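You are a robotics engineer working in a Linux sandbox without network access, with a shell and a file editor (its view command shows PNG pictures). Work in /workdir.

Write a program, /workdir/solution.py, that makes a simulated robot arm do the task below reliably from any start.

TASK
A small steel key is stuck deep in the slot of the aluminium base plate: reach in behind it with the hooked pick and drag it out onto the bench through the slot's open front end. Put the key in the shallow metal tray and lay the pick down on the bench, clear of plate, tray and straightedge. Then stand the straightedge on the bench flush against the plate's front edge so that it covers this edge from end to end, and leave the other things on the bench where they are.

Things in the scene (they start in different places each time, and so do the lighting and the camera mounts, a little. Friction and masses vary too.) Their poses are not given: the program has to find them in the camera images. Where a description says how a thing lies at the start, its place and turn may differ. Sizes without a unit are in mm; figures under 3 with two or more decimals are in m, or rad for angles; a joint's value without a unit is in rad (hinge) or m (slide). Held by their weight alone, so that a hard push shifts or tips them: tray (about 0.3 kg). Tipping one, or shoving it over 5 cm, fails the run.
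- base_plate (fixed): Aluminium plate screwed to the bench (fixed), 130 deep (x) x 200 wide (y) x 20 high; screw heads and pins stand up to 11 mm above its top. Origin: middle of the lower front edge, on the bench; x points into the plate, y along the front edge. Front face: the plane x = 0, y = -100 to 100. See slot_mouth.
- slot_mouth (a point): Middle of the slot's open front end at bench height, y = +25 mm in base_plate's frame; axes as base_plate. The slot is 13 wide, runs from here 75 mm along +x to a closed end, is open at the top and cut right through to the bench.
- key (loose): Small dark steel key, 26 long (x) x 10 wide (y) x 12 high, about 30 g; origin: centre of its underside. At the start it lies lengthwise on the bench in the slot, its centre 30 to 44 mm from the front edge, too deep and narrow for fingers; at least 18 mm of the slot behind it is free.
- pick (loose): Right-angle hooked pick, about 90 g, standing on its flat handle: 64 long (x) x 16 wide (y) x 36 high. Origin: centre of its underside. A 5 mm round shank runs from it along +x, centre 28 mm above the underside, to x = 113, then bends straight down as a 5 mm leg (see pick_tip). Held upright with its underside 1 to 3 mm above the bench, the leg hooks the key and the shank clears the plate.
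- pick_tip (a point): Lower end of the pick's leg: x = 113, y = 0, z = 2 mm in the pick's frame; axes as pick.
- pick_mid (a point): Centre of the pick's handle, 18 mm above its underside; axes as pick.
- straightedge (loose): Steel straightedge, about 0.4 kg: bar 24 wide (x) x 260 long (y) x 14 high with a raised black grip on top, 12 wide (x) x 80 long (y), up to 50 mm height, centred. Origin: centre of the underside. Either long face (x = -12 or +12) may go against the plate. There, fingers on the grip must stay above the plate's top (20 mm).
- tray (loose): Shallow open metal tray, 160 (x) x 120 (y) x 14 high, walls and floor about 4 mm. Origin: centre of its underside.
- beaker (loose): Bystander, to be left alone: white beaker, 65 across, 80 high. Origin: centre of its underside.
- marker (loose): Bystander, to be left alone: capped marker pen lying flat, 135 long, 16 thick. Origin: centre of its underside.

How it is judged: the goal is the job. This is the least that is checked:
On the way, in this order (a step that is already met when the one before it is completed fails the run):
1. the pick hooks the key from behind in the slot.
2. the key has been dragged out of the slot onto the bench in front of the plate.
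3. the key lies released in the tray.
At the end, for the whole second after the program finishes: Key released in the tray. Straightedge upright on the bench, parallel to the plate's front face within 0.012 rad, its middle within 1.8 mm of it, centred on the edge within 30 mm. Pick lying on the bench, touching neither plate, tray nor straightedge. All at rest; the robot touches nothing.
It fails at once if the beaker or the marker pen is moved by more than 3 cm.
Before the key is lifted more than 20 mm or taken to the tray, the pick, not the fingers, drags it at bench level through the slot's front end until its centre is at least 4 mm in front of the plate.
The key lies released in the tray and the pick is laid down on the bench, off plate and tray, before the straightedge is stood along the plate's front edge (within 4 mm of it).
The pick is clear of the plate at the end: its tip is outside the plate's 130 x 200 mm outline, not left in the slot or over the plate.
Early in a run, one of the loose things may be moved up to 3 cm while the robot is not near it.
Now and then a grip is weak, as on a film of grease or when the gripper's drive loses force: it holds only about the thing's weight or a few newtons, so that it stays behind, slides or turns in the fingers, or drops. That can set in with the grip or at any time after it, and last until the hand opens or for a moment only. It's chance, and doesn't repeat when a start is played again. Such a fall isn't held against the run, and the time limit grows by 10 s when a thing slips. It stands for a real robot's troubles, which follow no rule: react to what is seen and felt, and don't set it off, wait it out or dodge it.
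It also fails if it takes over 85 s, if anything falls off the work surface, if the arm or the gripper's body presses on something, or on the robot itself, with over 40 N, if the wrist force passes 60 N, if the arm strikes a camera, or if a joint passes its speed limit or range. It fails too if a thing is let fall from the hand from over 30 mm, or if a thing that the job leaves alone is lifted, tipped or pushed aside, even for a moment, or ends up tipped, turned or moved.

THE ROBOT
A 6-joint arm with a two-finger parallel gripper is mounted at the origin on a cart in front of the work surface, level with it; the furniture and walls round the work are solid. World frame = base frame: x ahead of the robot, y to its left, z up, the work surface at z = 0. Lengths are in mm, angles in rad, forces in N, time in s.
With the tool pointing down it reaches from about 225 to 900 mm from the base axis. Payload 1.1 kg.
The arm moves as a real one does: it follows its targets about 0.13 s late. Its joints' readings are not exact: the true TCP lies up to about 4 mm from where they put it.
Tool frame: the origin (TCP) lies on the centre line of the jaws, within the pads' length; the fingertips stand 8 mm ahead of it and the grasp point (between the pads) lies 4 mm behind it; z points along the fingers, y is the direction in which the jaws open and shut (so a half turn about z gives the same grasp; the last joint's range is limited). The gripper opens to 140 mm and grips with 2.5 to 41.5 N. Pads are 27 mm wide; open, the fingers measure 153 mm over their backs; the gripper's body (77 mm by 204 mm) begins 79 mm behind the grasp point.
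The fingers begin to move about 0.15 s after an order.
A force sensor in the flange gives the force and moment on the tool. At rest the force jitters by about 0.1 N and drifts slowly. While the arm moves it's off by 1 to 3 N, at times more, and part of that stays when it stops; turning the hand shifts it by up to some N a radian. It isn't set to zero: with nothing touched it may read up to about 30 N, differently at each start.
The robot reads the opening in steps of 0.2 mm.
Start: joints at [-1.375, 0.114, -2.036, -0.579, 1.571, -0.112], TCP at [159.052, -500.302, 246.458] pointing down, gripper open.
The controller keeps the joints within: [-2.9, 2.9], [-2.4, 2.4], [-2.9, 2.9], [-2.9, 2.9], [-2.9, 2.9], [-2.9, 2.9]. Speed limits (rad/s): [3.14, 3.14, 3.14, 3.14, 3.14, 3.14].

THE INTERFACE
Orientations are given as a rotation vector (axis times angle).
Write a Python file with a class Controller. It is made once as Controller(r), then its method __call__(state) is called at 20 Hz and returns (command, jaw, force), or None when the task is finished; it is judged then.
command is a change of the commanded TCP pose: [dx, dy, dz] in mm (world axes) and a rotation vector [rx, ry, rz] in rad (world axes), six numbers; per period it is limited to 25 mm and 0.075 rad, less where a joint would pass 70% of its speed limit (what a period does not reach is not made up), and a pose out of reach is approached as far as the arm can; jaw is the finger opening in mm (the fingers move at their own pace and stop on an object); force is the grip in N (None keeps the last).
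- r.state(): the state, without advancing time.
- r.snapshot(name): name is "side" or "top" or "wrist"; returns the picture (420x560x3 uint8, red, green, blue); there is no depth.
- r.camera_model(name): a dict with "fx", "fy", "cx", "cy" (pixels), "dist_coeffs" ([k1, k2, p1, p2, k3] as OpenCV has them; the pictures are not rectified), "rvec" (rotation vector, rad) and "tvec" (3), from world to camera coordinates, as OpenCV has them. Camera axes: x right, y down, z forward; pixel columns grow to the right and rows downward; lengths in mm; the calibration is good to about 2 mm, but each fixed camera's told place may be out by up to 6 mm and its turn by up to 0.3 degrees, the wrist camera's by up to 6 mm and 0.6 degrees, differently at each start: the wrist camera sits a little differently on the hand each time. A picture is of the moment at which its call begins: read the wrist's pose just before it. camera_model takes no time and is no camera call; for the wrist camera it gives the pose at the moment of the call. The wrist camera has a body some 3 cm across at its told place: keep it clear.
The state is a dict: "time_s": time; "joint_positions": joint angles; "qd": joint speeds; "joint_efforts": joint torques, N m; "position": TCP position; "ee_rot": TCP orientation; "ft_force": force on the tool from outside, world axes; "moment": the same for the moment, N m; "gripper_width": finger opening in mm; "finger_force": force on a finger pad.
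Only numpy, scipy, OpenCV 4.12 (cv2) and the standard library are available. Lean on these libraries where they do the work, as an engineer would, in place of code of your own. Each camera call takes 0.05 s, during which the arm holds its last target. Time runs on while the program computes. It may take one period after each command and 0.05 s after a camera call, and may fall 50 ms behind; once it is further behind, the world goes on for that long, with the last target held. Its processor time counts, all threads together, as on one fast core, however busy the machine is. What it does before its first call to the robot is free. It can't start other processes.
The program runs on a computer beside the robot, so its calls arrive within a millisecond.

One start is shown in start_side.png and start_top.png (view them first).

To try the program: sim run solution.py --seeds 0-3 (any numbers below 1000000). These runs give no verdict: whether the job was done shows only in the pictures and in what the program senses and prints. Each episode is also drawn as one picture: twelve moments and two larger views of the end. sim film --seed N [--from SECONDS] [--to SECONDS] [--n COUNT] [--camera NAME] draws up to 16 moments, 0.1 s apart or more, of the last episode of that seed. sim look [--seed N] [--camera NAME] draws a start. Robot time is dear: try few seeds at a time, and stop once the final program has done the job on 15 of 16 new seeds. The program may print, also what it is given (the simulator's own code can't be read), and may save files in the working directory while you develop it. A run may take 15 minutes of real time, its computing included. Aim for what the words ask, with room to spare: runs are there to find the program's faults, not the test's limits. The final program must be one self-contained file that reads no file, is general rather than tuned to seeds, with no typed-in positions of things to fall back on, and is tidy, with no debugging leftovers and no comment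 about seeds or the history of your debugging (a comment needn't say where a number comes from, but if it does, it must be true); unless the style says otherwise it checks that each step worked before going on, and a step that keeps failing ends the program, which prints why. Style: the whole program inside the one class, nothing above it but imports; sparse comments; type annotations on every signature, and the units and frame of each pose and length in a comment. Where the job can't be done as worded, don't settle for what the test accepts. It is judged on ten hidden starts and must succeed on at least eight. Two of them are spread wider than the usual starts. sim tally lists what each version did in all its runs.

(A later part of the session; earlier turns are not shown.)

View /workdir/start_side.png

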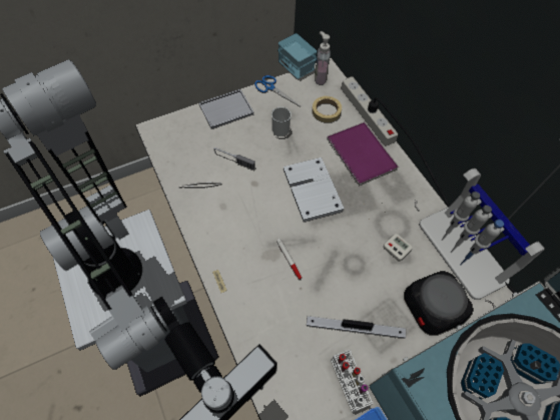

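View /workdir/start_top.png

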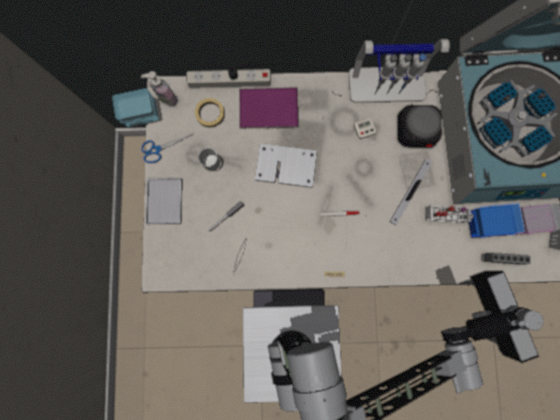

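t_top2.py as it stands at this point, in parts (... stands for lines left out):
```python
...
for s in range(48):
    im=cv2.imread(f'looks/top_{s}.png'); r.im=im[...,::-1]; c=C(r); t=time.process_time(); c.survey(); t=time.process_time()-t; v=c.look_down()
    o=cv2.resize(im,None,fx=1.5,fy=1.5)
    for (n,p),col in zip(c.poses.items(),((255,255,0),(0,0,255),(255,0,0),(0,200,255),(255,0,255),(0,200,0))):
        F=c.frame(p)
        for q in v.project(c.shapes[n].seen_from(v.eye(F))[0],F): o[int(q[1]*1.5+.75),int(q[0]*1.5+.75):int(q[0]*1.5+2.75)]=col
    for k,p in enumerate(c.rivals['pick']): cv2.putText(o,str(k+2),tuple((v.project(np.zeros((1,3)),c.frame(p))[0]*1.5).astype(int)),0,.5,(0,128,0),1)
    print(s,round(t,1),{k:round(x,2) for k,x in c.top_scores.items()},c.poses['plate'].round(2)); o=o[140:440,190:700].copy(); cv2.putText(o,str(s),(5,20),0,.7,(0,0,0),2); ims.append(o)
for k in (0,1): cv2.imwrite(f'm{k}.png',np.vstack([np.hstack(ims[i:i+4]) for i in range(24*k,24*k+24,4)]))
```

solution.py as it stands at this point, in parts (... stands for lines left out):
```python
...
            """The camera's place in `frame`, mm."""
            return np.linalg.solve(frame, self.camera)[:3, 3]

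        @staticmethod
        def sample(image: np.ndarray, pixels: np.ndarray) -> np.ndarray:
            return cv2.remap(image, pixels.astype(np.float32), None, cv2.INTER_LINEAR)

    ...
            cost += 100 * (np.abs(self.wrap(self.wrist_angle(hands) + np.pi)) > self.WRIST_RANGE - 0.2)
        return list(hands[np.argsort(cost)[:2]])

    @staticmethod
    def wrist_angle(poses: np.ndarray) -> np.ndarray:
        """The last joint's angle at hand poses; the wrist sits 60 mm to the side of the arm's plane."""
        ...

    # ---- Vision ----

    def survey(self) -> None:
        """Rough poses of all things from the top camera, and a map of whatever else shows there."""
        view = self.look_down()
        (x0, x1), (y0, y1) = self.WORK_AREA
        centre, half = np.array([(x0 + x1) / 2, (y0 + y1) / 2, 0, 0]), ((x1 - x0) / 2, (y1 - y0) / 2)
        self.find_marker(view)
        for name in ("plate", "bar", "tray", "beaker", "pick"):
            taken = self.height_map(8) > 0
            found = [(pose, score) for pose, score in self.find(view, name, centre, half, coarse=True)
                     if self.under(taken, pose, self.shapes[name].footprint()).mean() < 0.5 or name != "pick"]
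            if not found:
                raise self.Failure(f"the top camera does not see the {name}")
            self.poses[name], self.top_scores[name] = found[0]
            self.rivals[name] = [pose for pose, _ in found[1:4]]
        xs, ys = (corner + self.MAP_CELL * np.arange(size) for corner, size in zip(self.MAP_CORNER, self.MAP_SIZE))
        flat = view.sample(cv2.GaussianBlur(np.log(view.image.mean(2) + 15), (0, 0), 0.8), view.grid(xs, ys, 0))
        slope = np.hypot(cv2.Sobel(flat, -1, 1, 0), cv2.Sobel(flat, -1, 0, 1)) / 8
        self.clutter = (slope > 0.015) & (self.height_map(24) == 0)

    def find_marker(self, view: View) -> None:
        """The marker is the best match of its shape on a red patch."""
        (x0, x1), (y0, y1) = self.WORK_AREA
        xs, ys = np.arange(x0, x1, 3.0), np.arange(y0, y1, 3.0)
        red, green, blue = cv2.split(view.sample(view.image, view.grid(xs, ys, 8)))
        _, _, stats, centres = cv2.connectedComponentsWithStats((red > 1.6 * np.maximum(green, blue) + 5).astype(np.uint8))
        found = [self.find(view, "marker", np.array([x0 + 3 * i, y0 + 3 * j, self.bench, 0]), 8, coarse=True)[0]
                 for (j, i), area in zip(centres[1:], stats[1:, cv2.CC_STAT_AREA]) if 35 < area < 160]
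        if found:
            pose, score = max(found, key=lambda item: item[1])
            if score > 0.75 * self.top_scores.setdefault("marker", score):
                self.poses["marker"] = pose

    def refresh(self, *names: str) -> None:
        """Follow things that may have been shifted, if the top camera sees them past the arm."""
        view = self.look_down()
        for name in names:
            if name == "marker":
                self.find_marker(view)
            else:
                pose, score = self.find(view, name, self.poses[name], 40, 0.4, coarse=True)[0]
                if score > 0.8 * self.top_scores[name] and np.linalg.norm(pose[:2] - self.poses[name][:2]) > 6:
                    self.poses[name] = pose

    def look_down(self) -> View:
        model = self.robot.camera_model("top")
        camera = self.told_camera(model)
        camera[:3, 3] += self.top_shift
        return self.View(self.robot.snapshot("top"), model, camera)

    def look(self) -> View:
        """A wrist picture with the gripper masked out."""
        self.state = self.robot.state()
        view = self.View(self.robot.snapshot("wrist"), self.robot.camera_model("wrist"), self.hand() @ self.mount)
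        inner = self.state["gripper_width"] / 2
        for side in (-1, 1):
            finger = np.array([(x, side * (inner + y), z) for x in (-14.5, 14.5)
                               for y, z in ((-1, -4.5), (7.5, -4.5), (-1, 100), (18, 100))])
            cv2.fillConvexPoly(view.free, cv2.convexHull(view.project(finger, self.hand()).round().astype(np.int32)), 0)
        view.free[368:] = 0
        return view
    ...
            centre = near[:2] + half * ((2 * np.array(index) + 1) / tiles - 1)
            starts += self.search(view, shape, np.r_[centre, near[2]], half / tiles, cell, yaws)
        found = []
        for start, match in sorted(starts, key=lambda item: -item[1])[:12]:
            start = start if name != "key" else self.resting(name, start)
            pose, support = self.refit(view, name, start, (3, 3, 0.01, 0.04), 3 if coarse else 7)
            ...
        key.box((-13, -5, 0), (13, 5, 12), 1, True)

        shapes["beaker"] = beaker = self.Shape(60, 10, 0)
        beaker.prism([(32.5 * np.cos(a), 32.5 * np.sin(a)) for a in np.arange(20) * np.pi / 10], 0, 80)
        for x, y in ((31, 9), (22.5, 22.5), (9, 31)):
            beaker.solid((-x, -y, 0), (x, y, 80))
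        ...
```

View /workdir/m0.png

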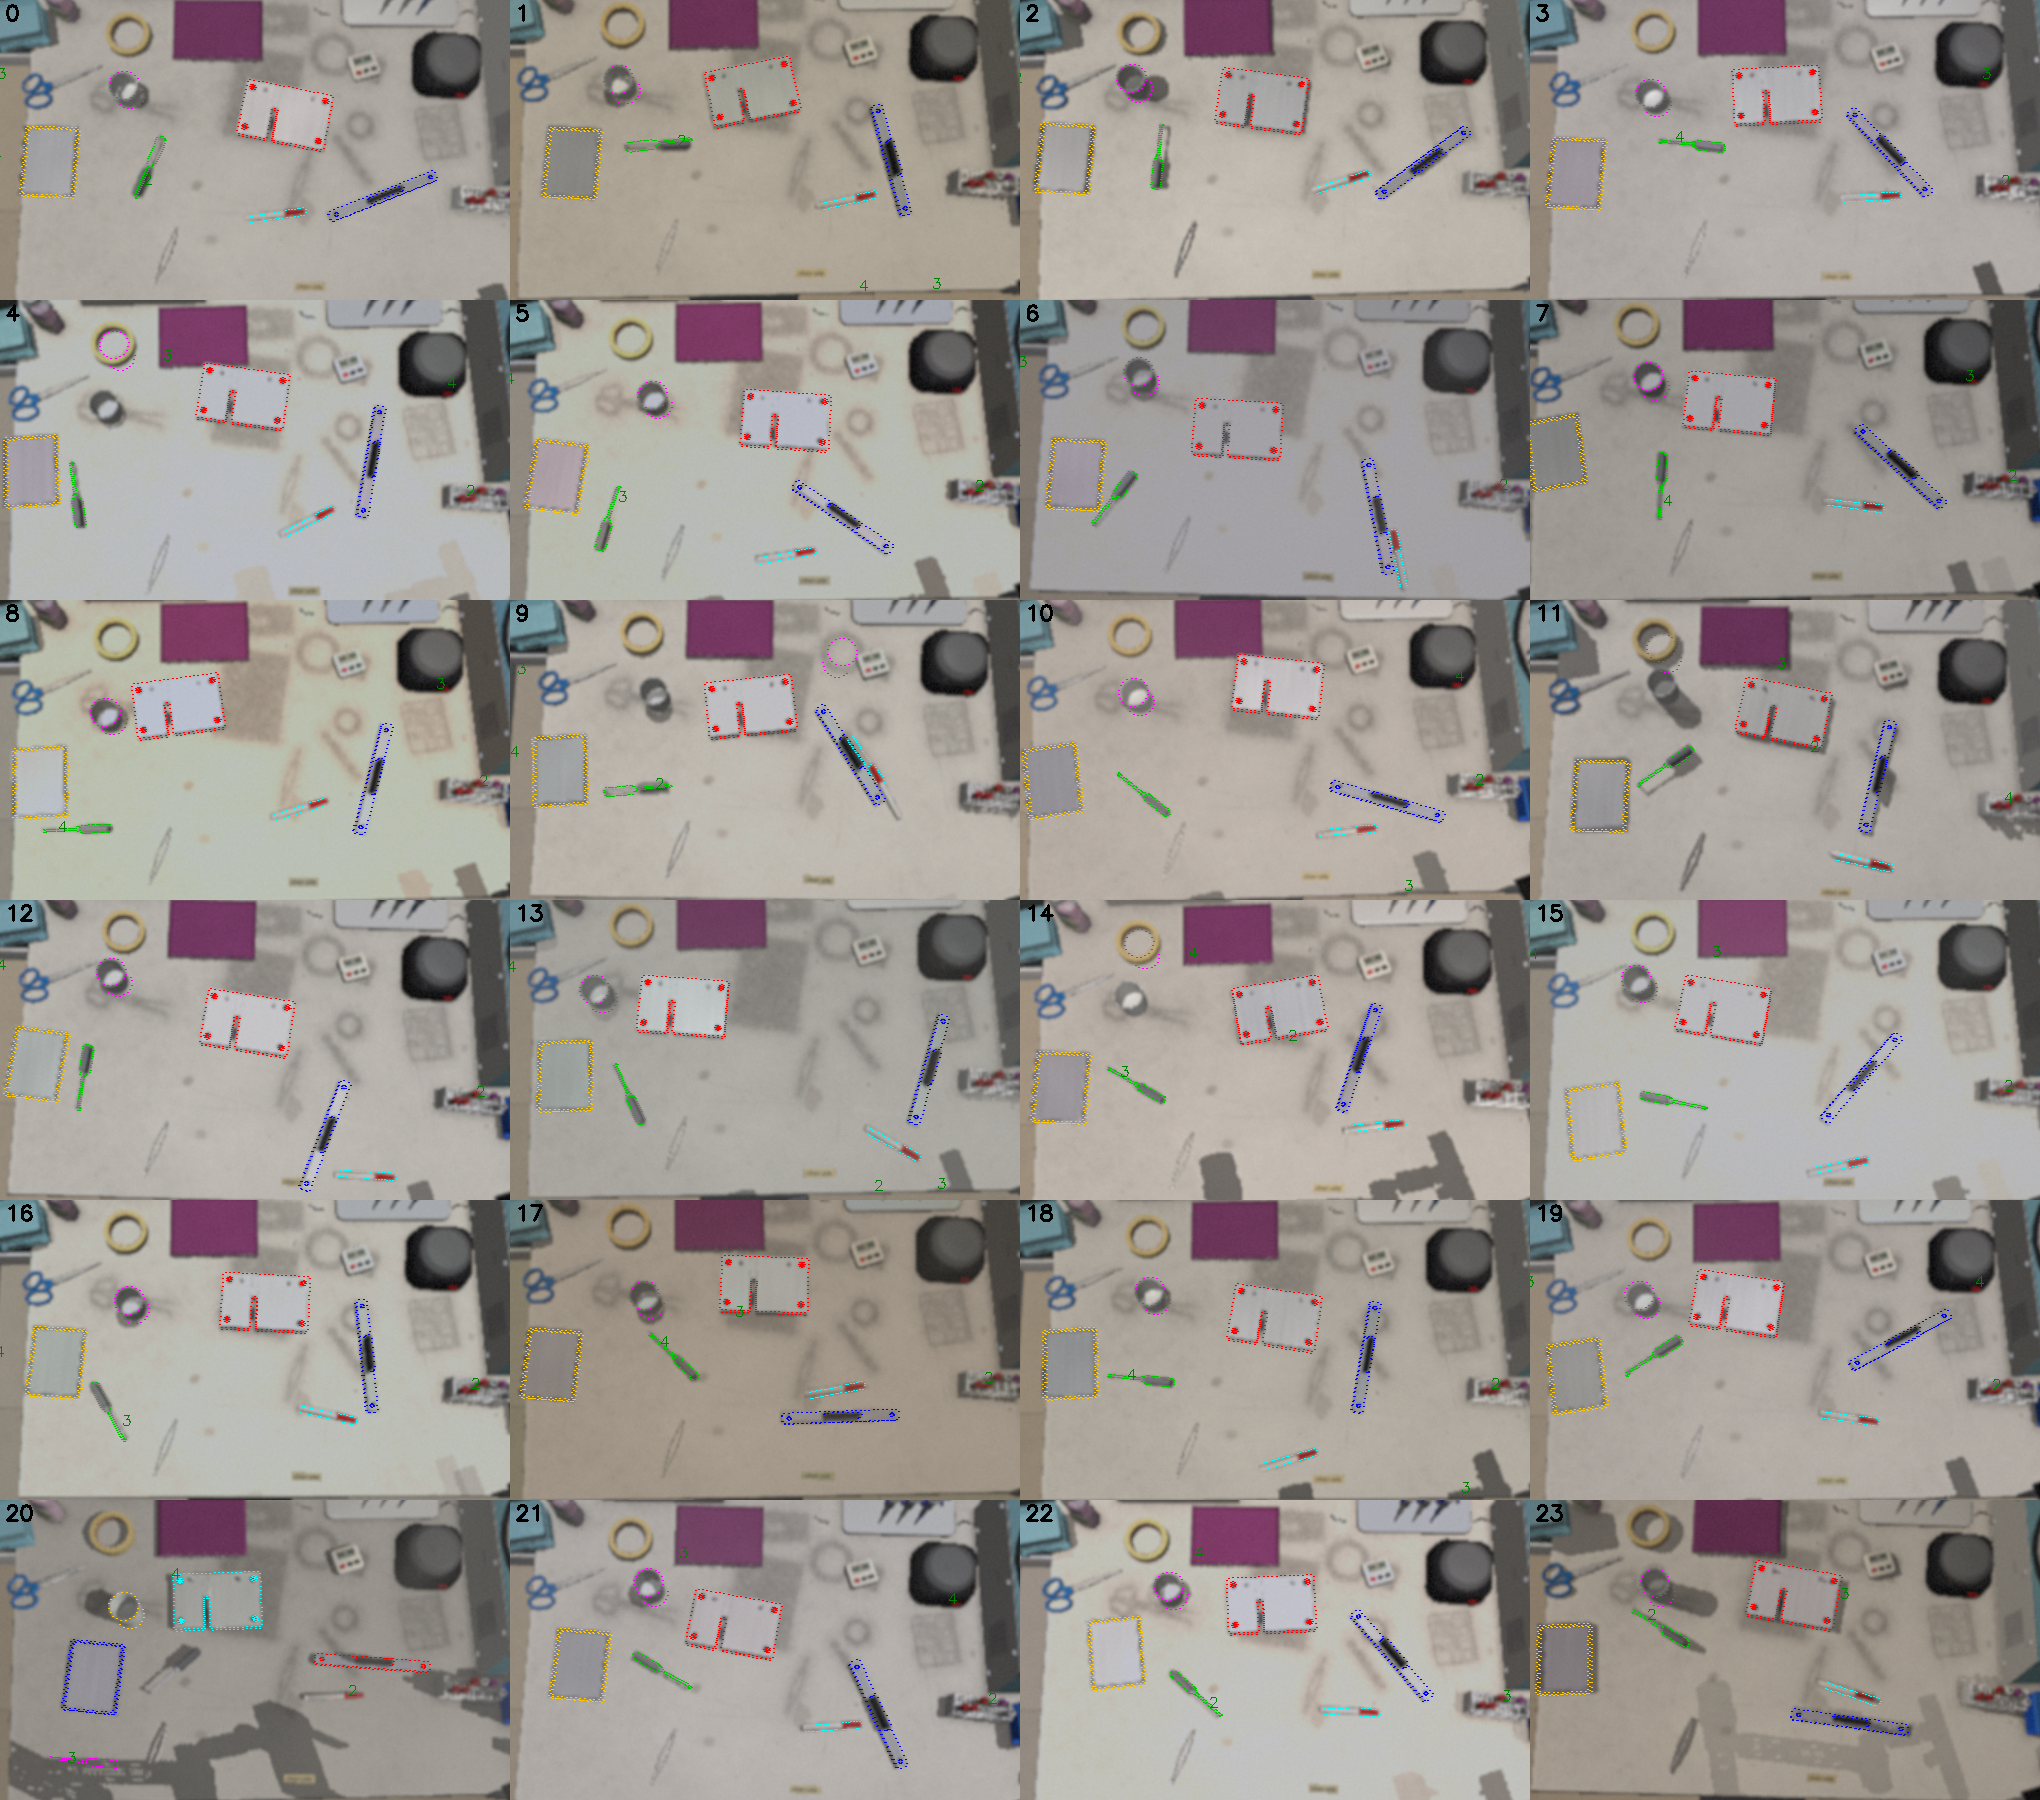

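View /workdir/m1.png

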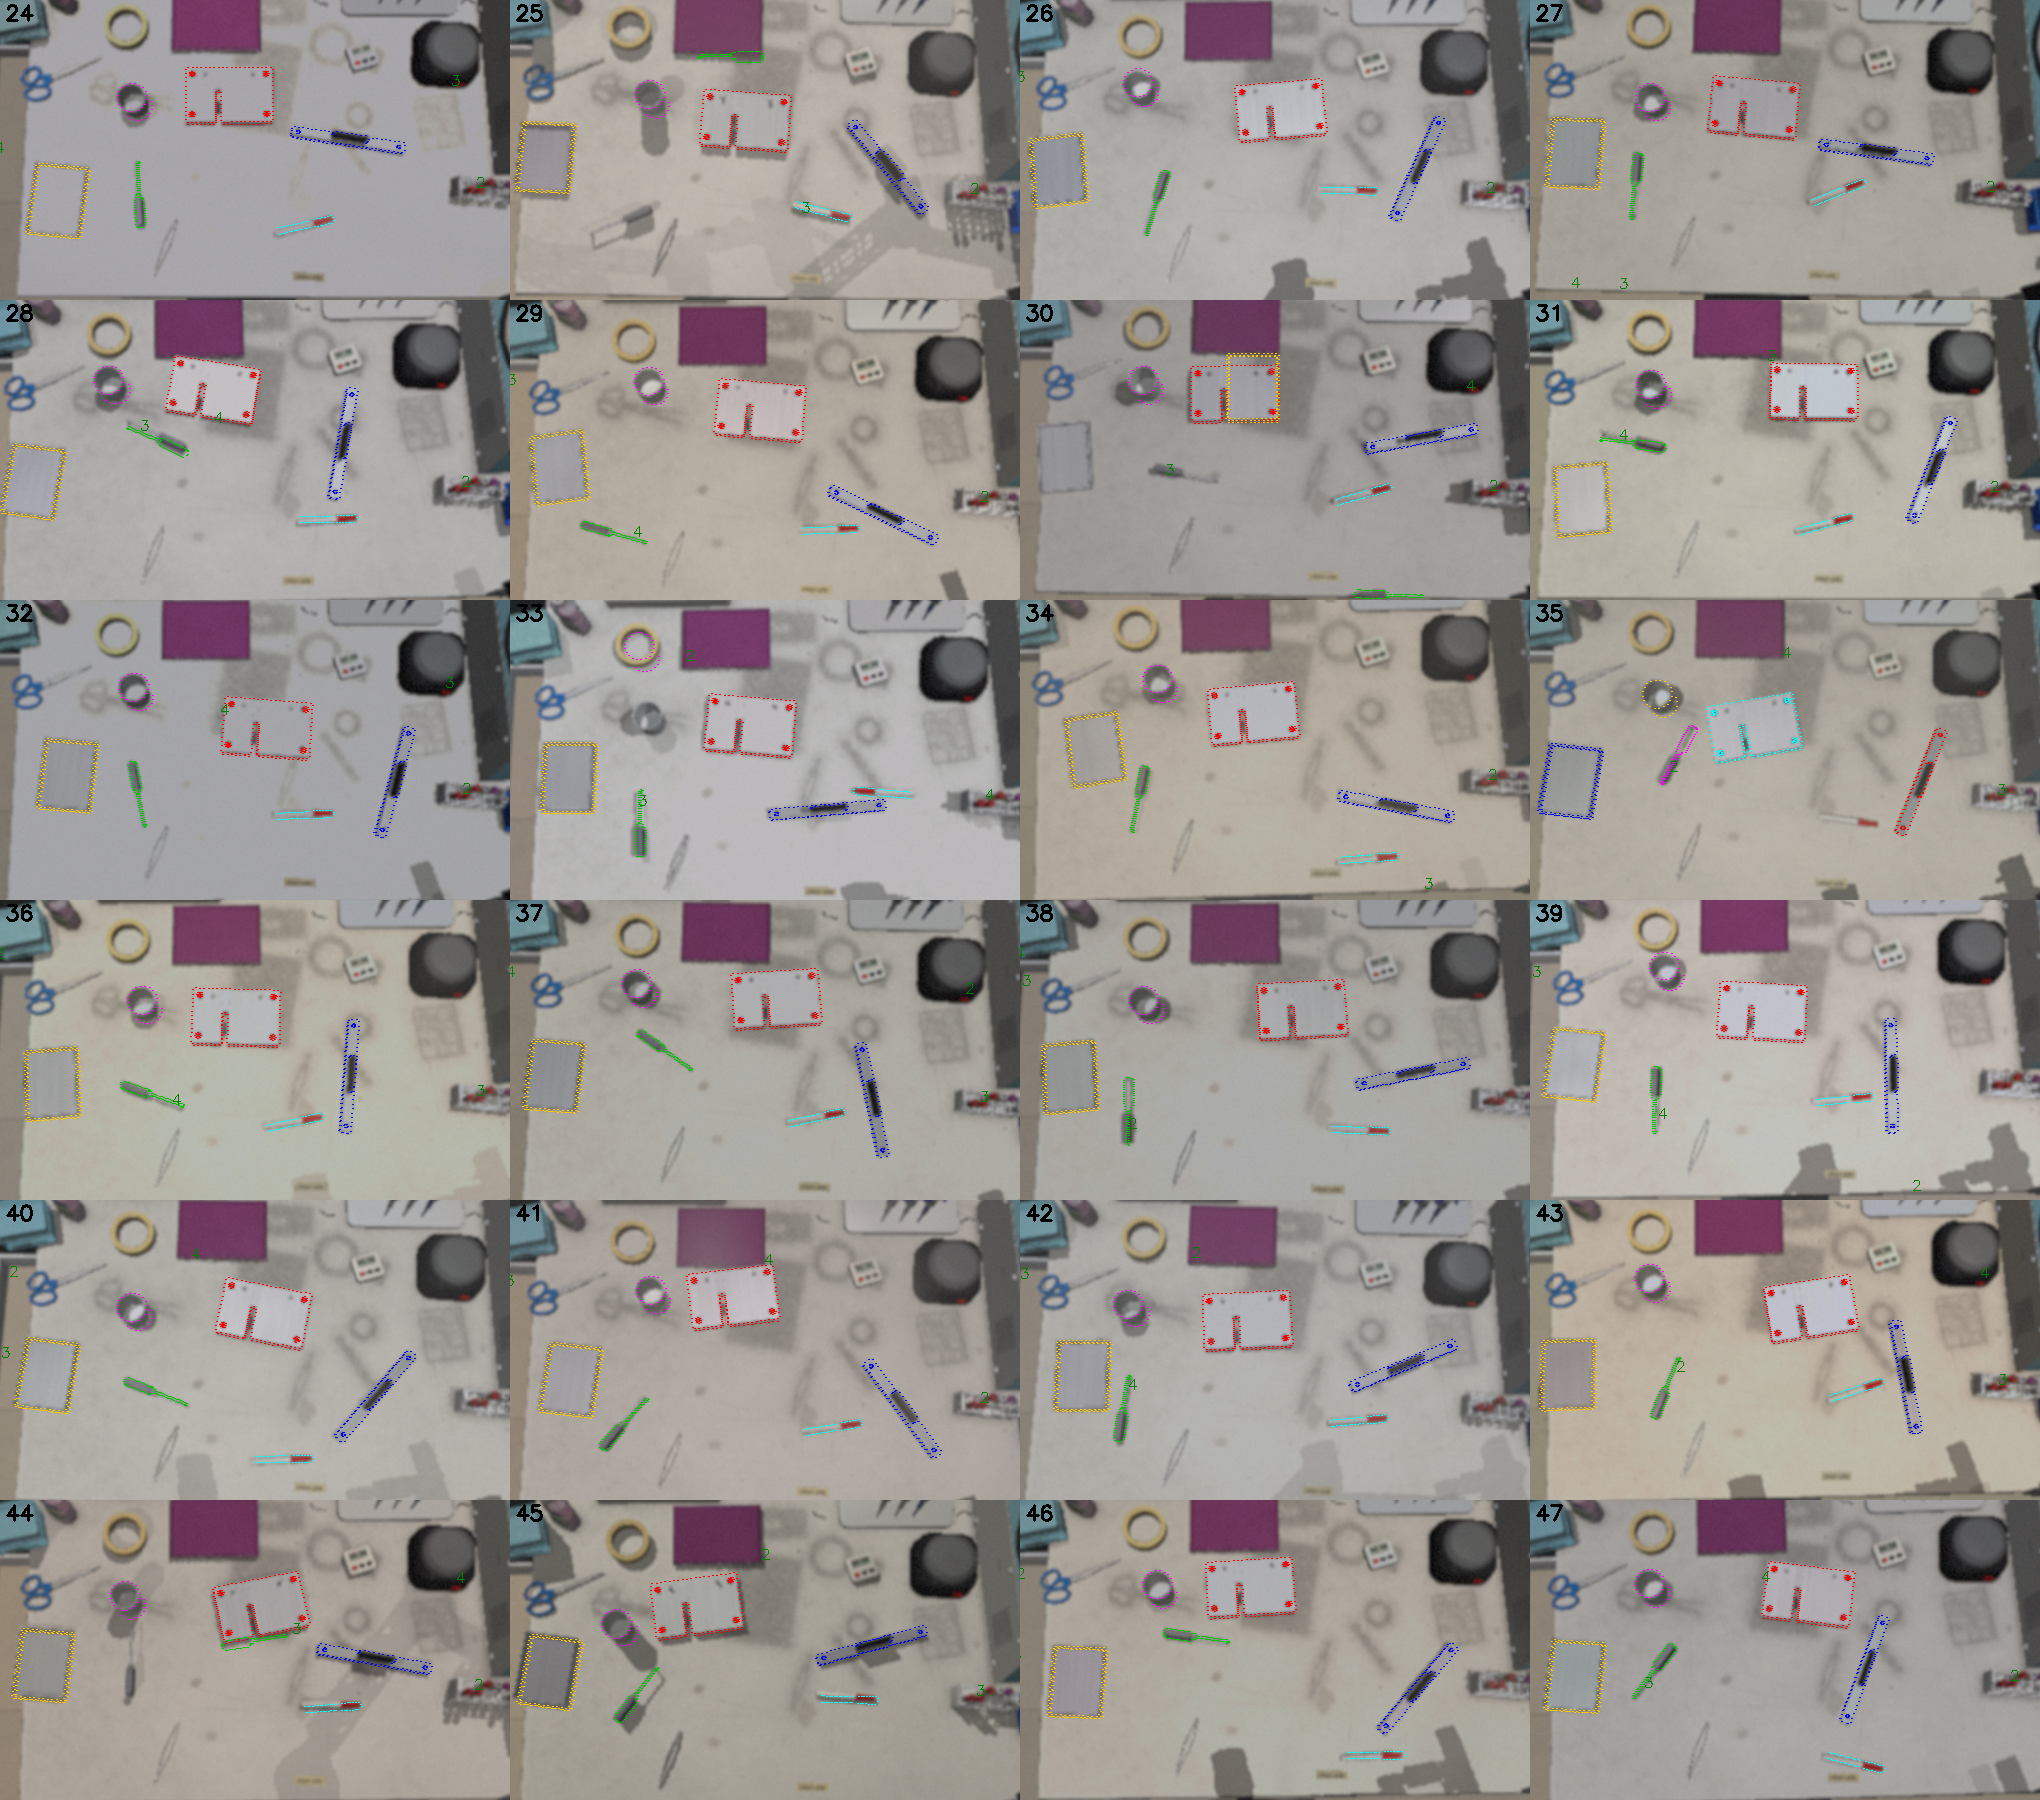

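```bash
cd /workdir; python3 - <<'E'
s=open('solution.py').read()
a=s.index('    def survey(self)'); b=s.index('    def refresh(self')
s=s[:a]+'''    def survey(self) -> None:
        """Rough poses of all things from the top camera, and a map of whatever else shows there."""
        view = self.look_down()
        (x0, x1), (y0, y1) = self.WORK_AREA
        centre, half = np.array([(x0 + x1) / 2, (y0 + y1) / 2, 0, 0]), ((x1 - x0) / 2, (y1 - y0) / 2)
        self.find_marker(view)
        # All other things sought are grey.
        colours = self.balanced(view)
        view.free[cv2.dilate(colours.max(2) / colours.min(2), np.ones((3, 3))) > 1.35] = 0
        for name in ("plate", "bar", "tray", "beaker", "pick"):
            found = self.find(view, name, centre, half, coarse=True)
            if name == "pick":
                found = sorted(((pose, score * self.isolation(view, pose)) for pose, score in found),
                               key=lambda item: -item[1])
            self.poses[name], self.top_scores[name] = found[0]
            self.rivals[name] = [pose for pose, _ in found[1:4]]
            frame = self.frame(found[0][0])
            view.hide(self.shapes[name].rows[:, :3], frame, 2)
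        xs, ys = (corner + self.MAP_CELL * np.arange(size) for corner, size in zip(self.MAP_CORNER, self.MAP_SIZE))
        flat = view.sample(cv2.GaussianBlur(np.log(view.image.mean(2) + 15), (0, 0), 0.8), view.grid(xs, ys, 0))
        slope = np.hypot(cv2.Sobel(flat, -1, 1, 0), cv2.Sobel(flat, -1, 0, 1)) / 8
        self.clutter = (slope > 0.015) & (self.height_map(24) == 0)

    def balanced(self, view: View) -> np.ndarray:
        """The top picture's colours as shares of the bench's."""
        xs, ys = (np.linspace(*limits, 40) for limits in self.WORK_AREA)
        bench = np.median(view.sample(view.image, view.grid(xs, ys, 0)), (0, 1))
        return (cv2.GaussianBlur(view.image, (0, 0), 0.7) + 15) / (bench + 15)

    def isolation(self, view: View, pose: np.ndarray) -> float:
        """How far a pick at `pose` has lighter, plain bench all round its dark handle, 0 to 1."""
        grey, frame = view.image.mean(2), self.frame(pose)
        handle = view.sample(grey, view.project(np.array([[(x, 0, 25) for x in range(-24, 25, 6)]]), frame)).mean()
        rings = view.project(np.array([[(8 + (r + 28) * np.cos(a), r * np.sin(a), 0)
                                        for a in np.linspace(0.6, 2 * np.pi - 0.6, 24)] for r in (26, 38, 50)]), frame)
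        lighter = np.clip((view.sample(grey, rings) / handle - 1.05) / 0.25, 0, 1) * view.sample(view.free, rings)
        return float((0.6 * lighter.max(0) + 0.4 * lighter.mean(0)).mean() ** 2)

    def find_marker(self, view: View) -> None:
        """The marker is the best match of its shape on a red patch."""
        (x0, x1), (y0, y1) = self.WORK_AREA
        xs, ys = np.arange(x0, x1, 3.0), np.arange(y0, y1, 3.0)
        red, green, blue = cv2.split(view.sample(self.balanced(view), view.grid(xs, ys, 8)))
        _, _, stats, centres = cv2.connectedComponentsWithStats((red > 1.3 * np.maximum(green, blue)).astype(np.uint8))
        found = [self.find(view, "marker", np.array([x0 + 3 * i, y0 + 3 * j, self.bench, 0]), 8, coarse=True)[0]
                 for (j, i), area in zip(centres[1:], stats[1:, cv2.CC_STAT_AREA]) if 35 < area < 200]
        if found:
            pose, score = max(found, key=lambda item: item[1])
            if score > 0.75 * self.top_scores.setdefault("marker", score):
                self.poses["marker"] = pose

'''+s[b:]
s=s.replace('''        @staticmethod
        def sample(image''','''        def hide(self, points: np.ndarray, frame: np.ndarray, border: int = 0) -> None:
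            """Mask the hull of points (mm, in `frame`) and `border` pixels round it."""
            hull = cv2.convexHull(self.project(points, frame).round().astype(np.int32))
            cv2.fillConvexPoly(self.free, hull, 0)
            cv2.polylines(self.free, [hull], True, 0, 2 * border + 1)

        @staticmethod
        def sample(image''')
s=s.replace('''            cv2.fillConvexPoly(view.free, cv2.convexHull(view.project(finger, self.hand()).round().astype(np.int32)), 0)''','''            view.hide(finger, self.hand())''')
s=s.replace("np.pi / 10], 0, 80)","np.pi / 10], 0, 80, dark=True)")
s=s.replace("key=lambda item: -item[1])[:12]:","key=lambda item: -item[1])[:10 + 2 * tiles.prod()]:")
s=s.replace('''            frame = self.frame(found[0][0])
            view.hide(self.shapes[name].rows[:, :3], frame, 2)''','''            view.hide(self.shapes[name].rows[:, :3], self.frame(found[0][0]), 2)''')
open('solution.py','w').write(s)
s=open('t_top2.py').read()
s=s.replace("c.poses['plate'].round(2))","'')").replace("zip(c.poses.items(),((255,255,0),(0,0,255),(255,0,0),(0,200,255),(255,0,255),(0,200,0)))","zip(list(c.poses.items())[::-1],((255,255,0),(0,0,255),(255,0,0),(0,200,255),(255,0,255),(0,200,0))[::-1])").replace("range(48)","range(O,O+48)").replace("r=Rb();","O=int(sys.argv[1]); r=Rb();")
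open('t_top2.py','w').write(s)
E
(for s in $(seq 48 95); do f=$(sim look --seed $s --camera top | awk '{print $2}'); mv $f looks/top_$s.png; done) & OMP_NUM_THREADS=1 python3 t_top2.py 0 | awk 'NR%6==1'; wait
```

View /workdir/m0.png

View /workdir/m1.png

```text
0 1.9 {'marker': 0.41, 'plate': 0.56, 'bar': 0.45, 'tray': 0.46, 'beaker': 0.41, 'pick': 0.38} 
6 1.8 {'marker': 0.48, 'plate': 0.26, 'bar': 0.38, 'tray': 0.46, 'beaker': 0.33, 'pick': 0.23} 
12 1.8 {'marker': 0.48, 'plate': 0.31, 'bar': 0.39, 'tray': 0.36, 'beaker': 0.37, 'pick': 0.55} 
18 1.7 {'marker': 0.49, 'plate': 0.3, 'bar': 0.37, 'tray': 0.47, 'beaker': 0.4, 'pick': 0.55} 
24 1.7 {'marker': 0.51, 'plate': 0.37, 'bar': 0.3, 'tray': 0.47, 'beaker': 0.45, 'pick': 0.51} 
30 1.7 {'marker': 0.45, 'plate': 0.42, 'bar': 0.42, 'tray': 0.34, 'beaker': 0.22, 'pick': 0.36} 
36 1.8 {'marker': 0.47, 'plate': 0.39, 'bar': 0.43, 'tray': 0.47, 'beaker': 0.34, 'pick': 0.47} 
42 1.8 {'marker': 0.54, 'plate': 0.35, 'bar': 0.4, 'tray': 0.52, 'beaker': 0.33, 'pick': 0.43}
```

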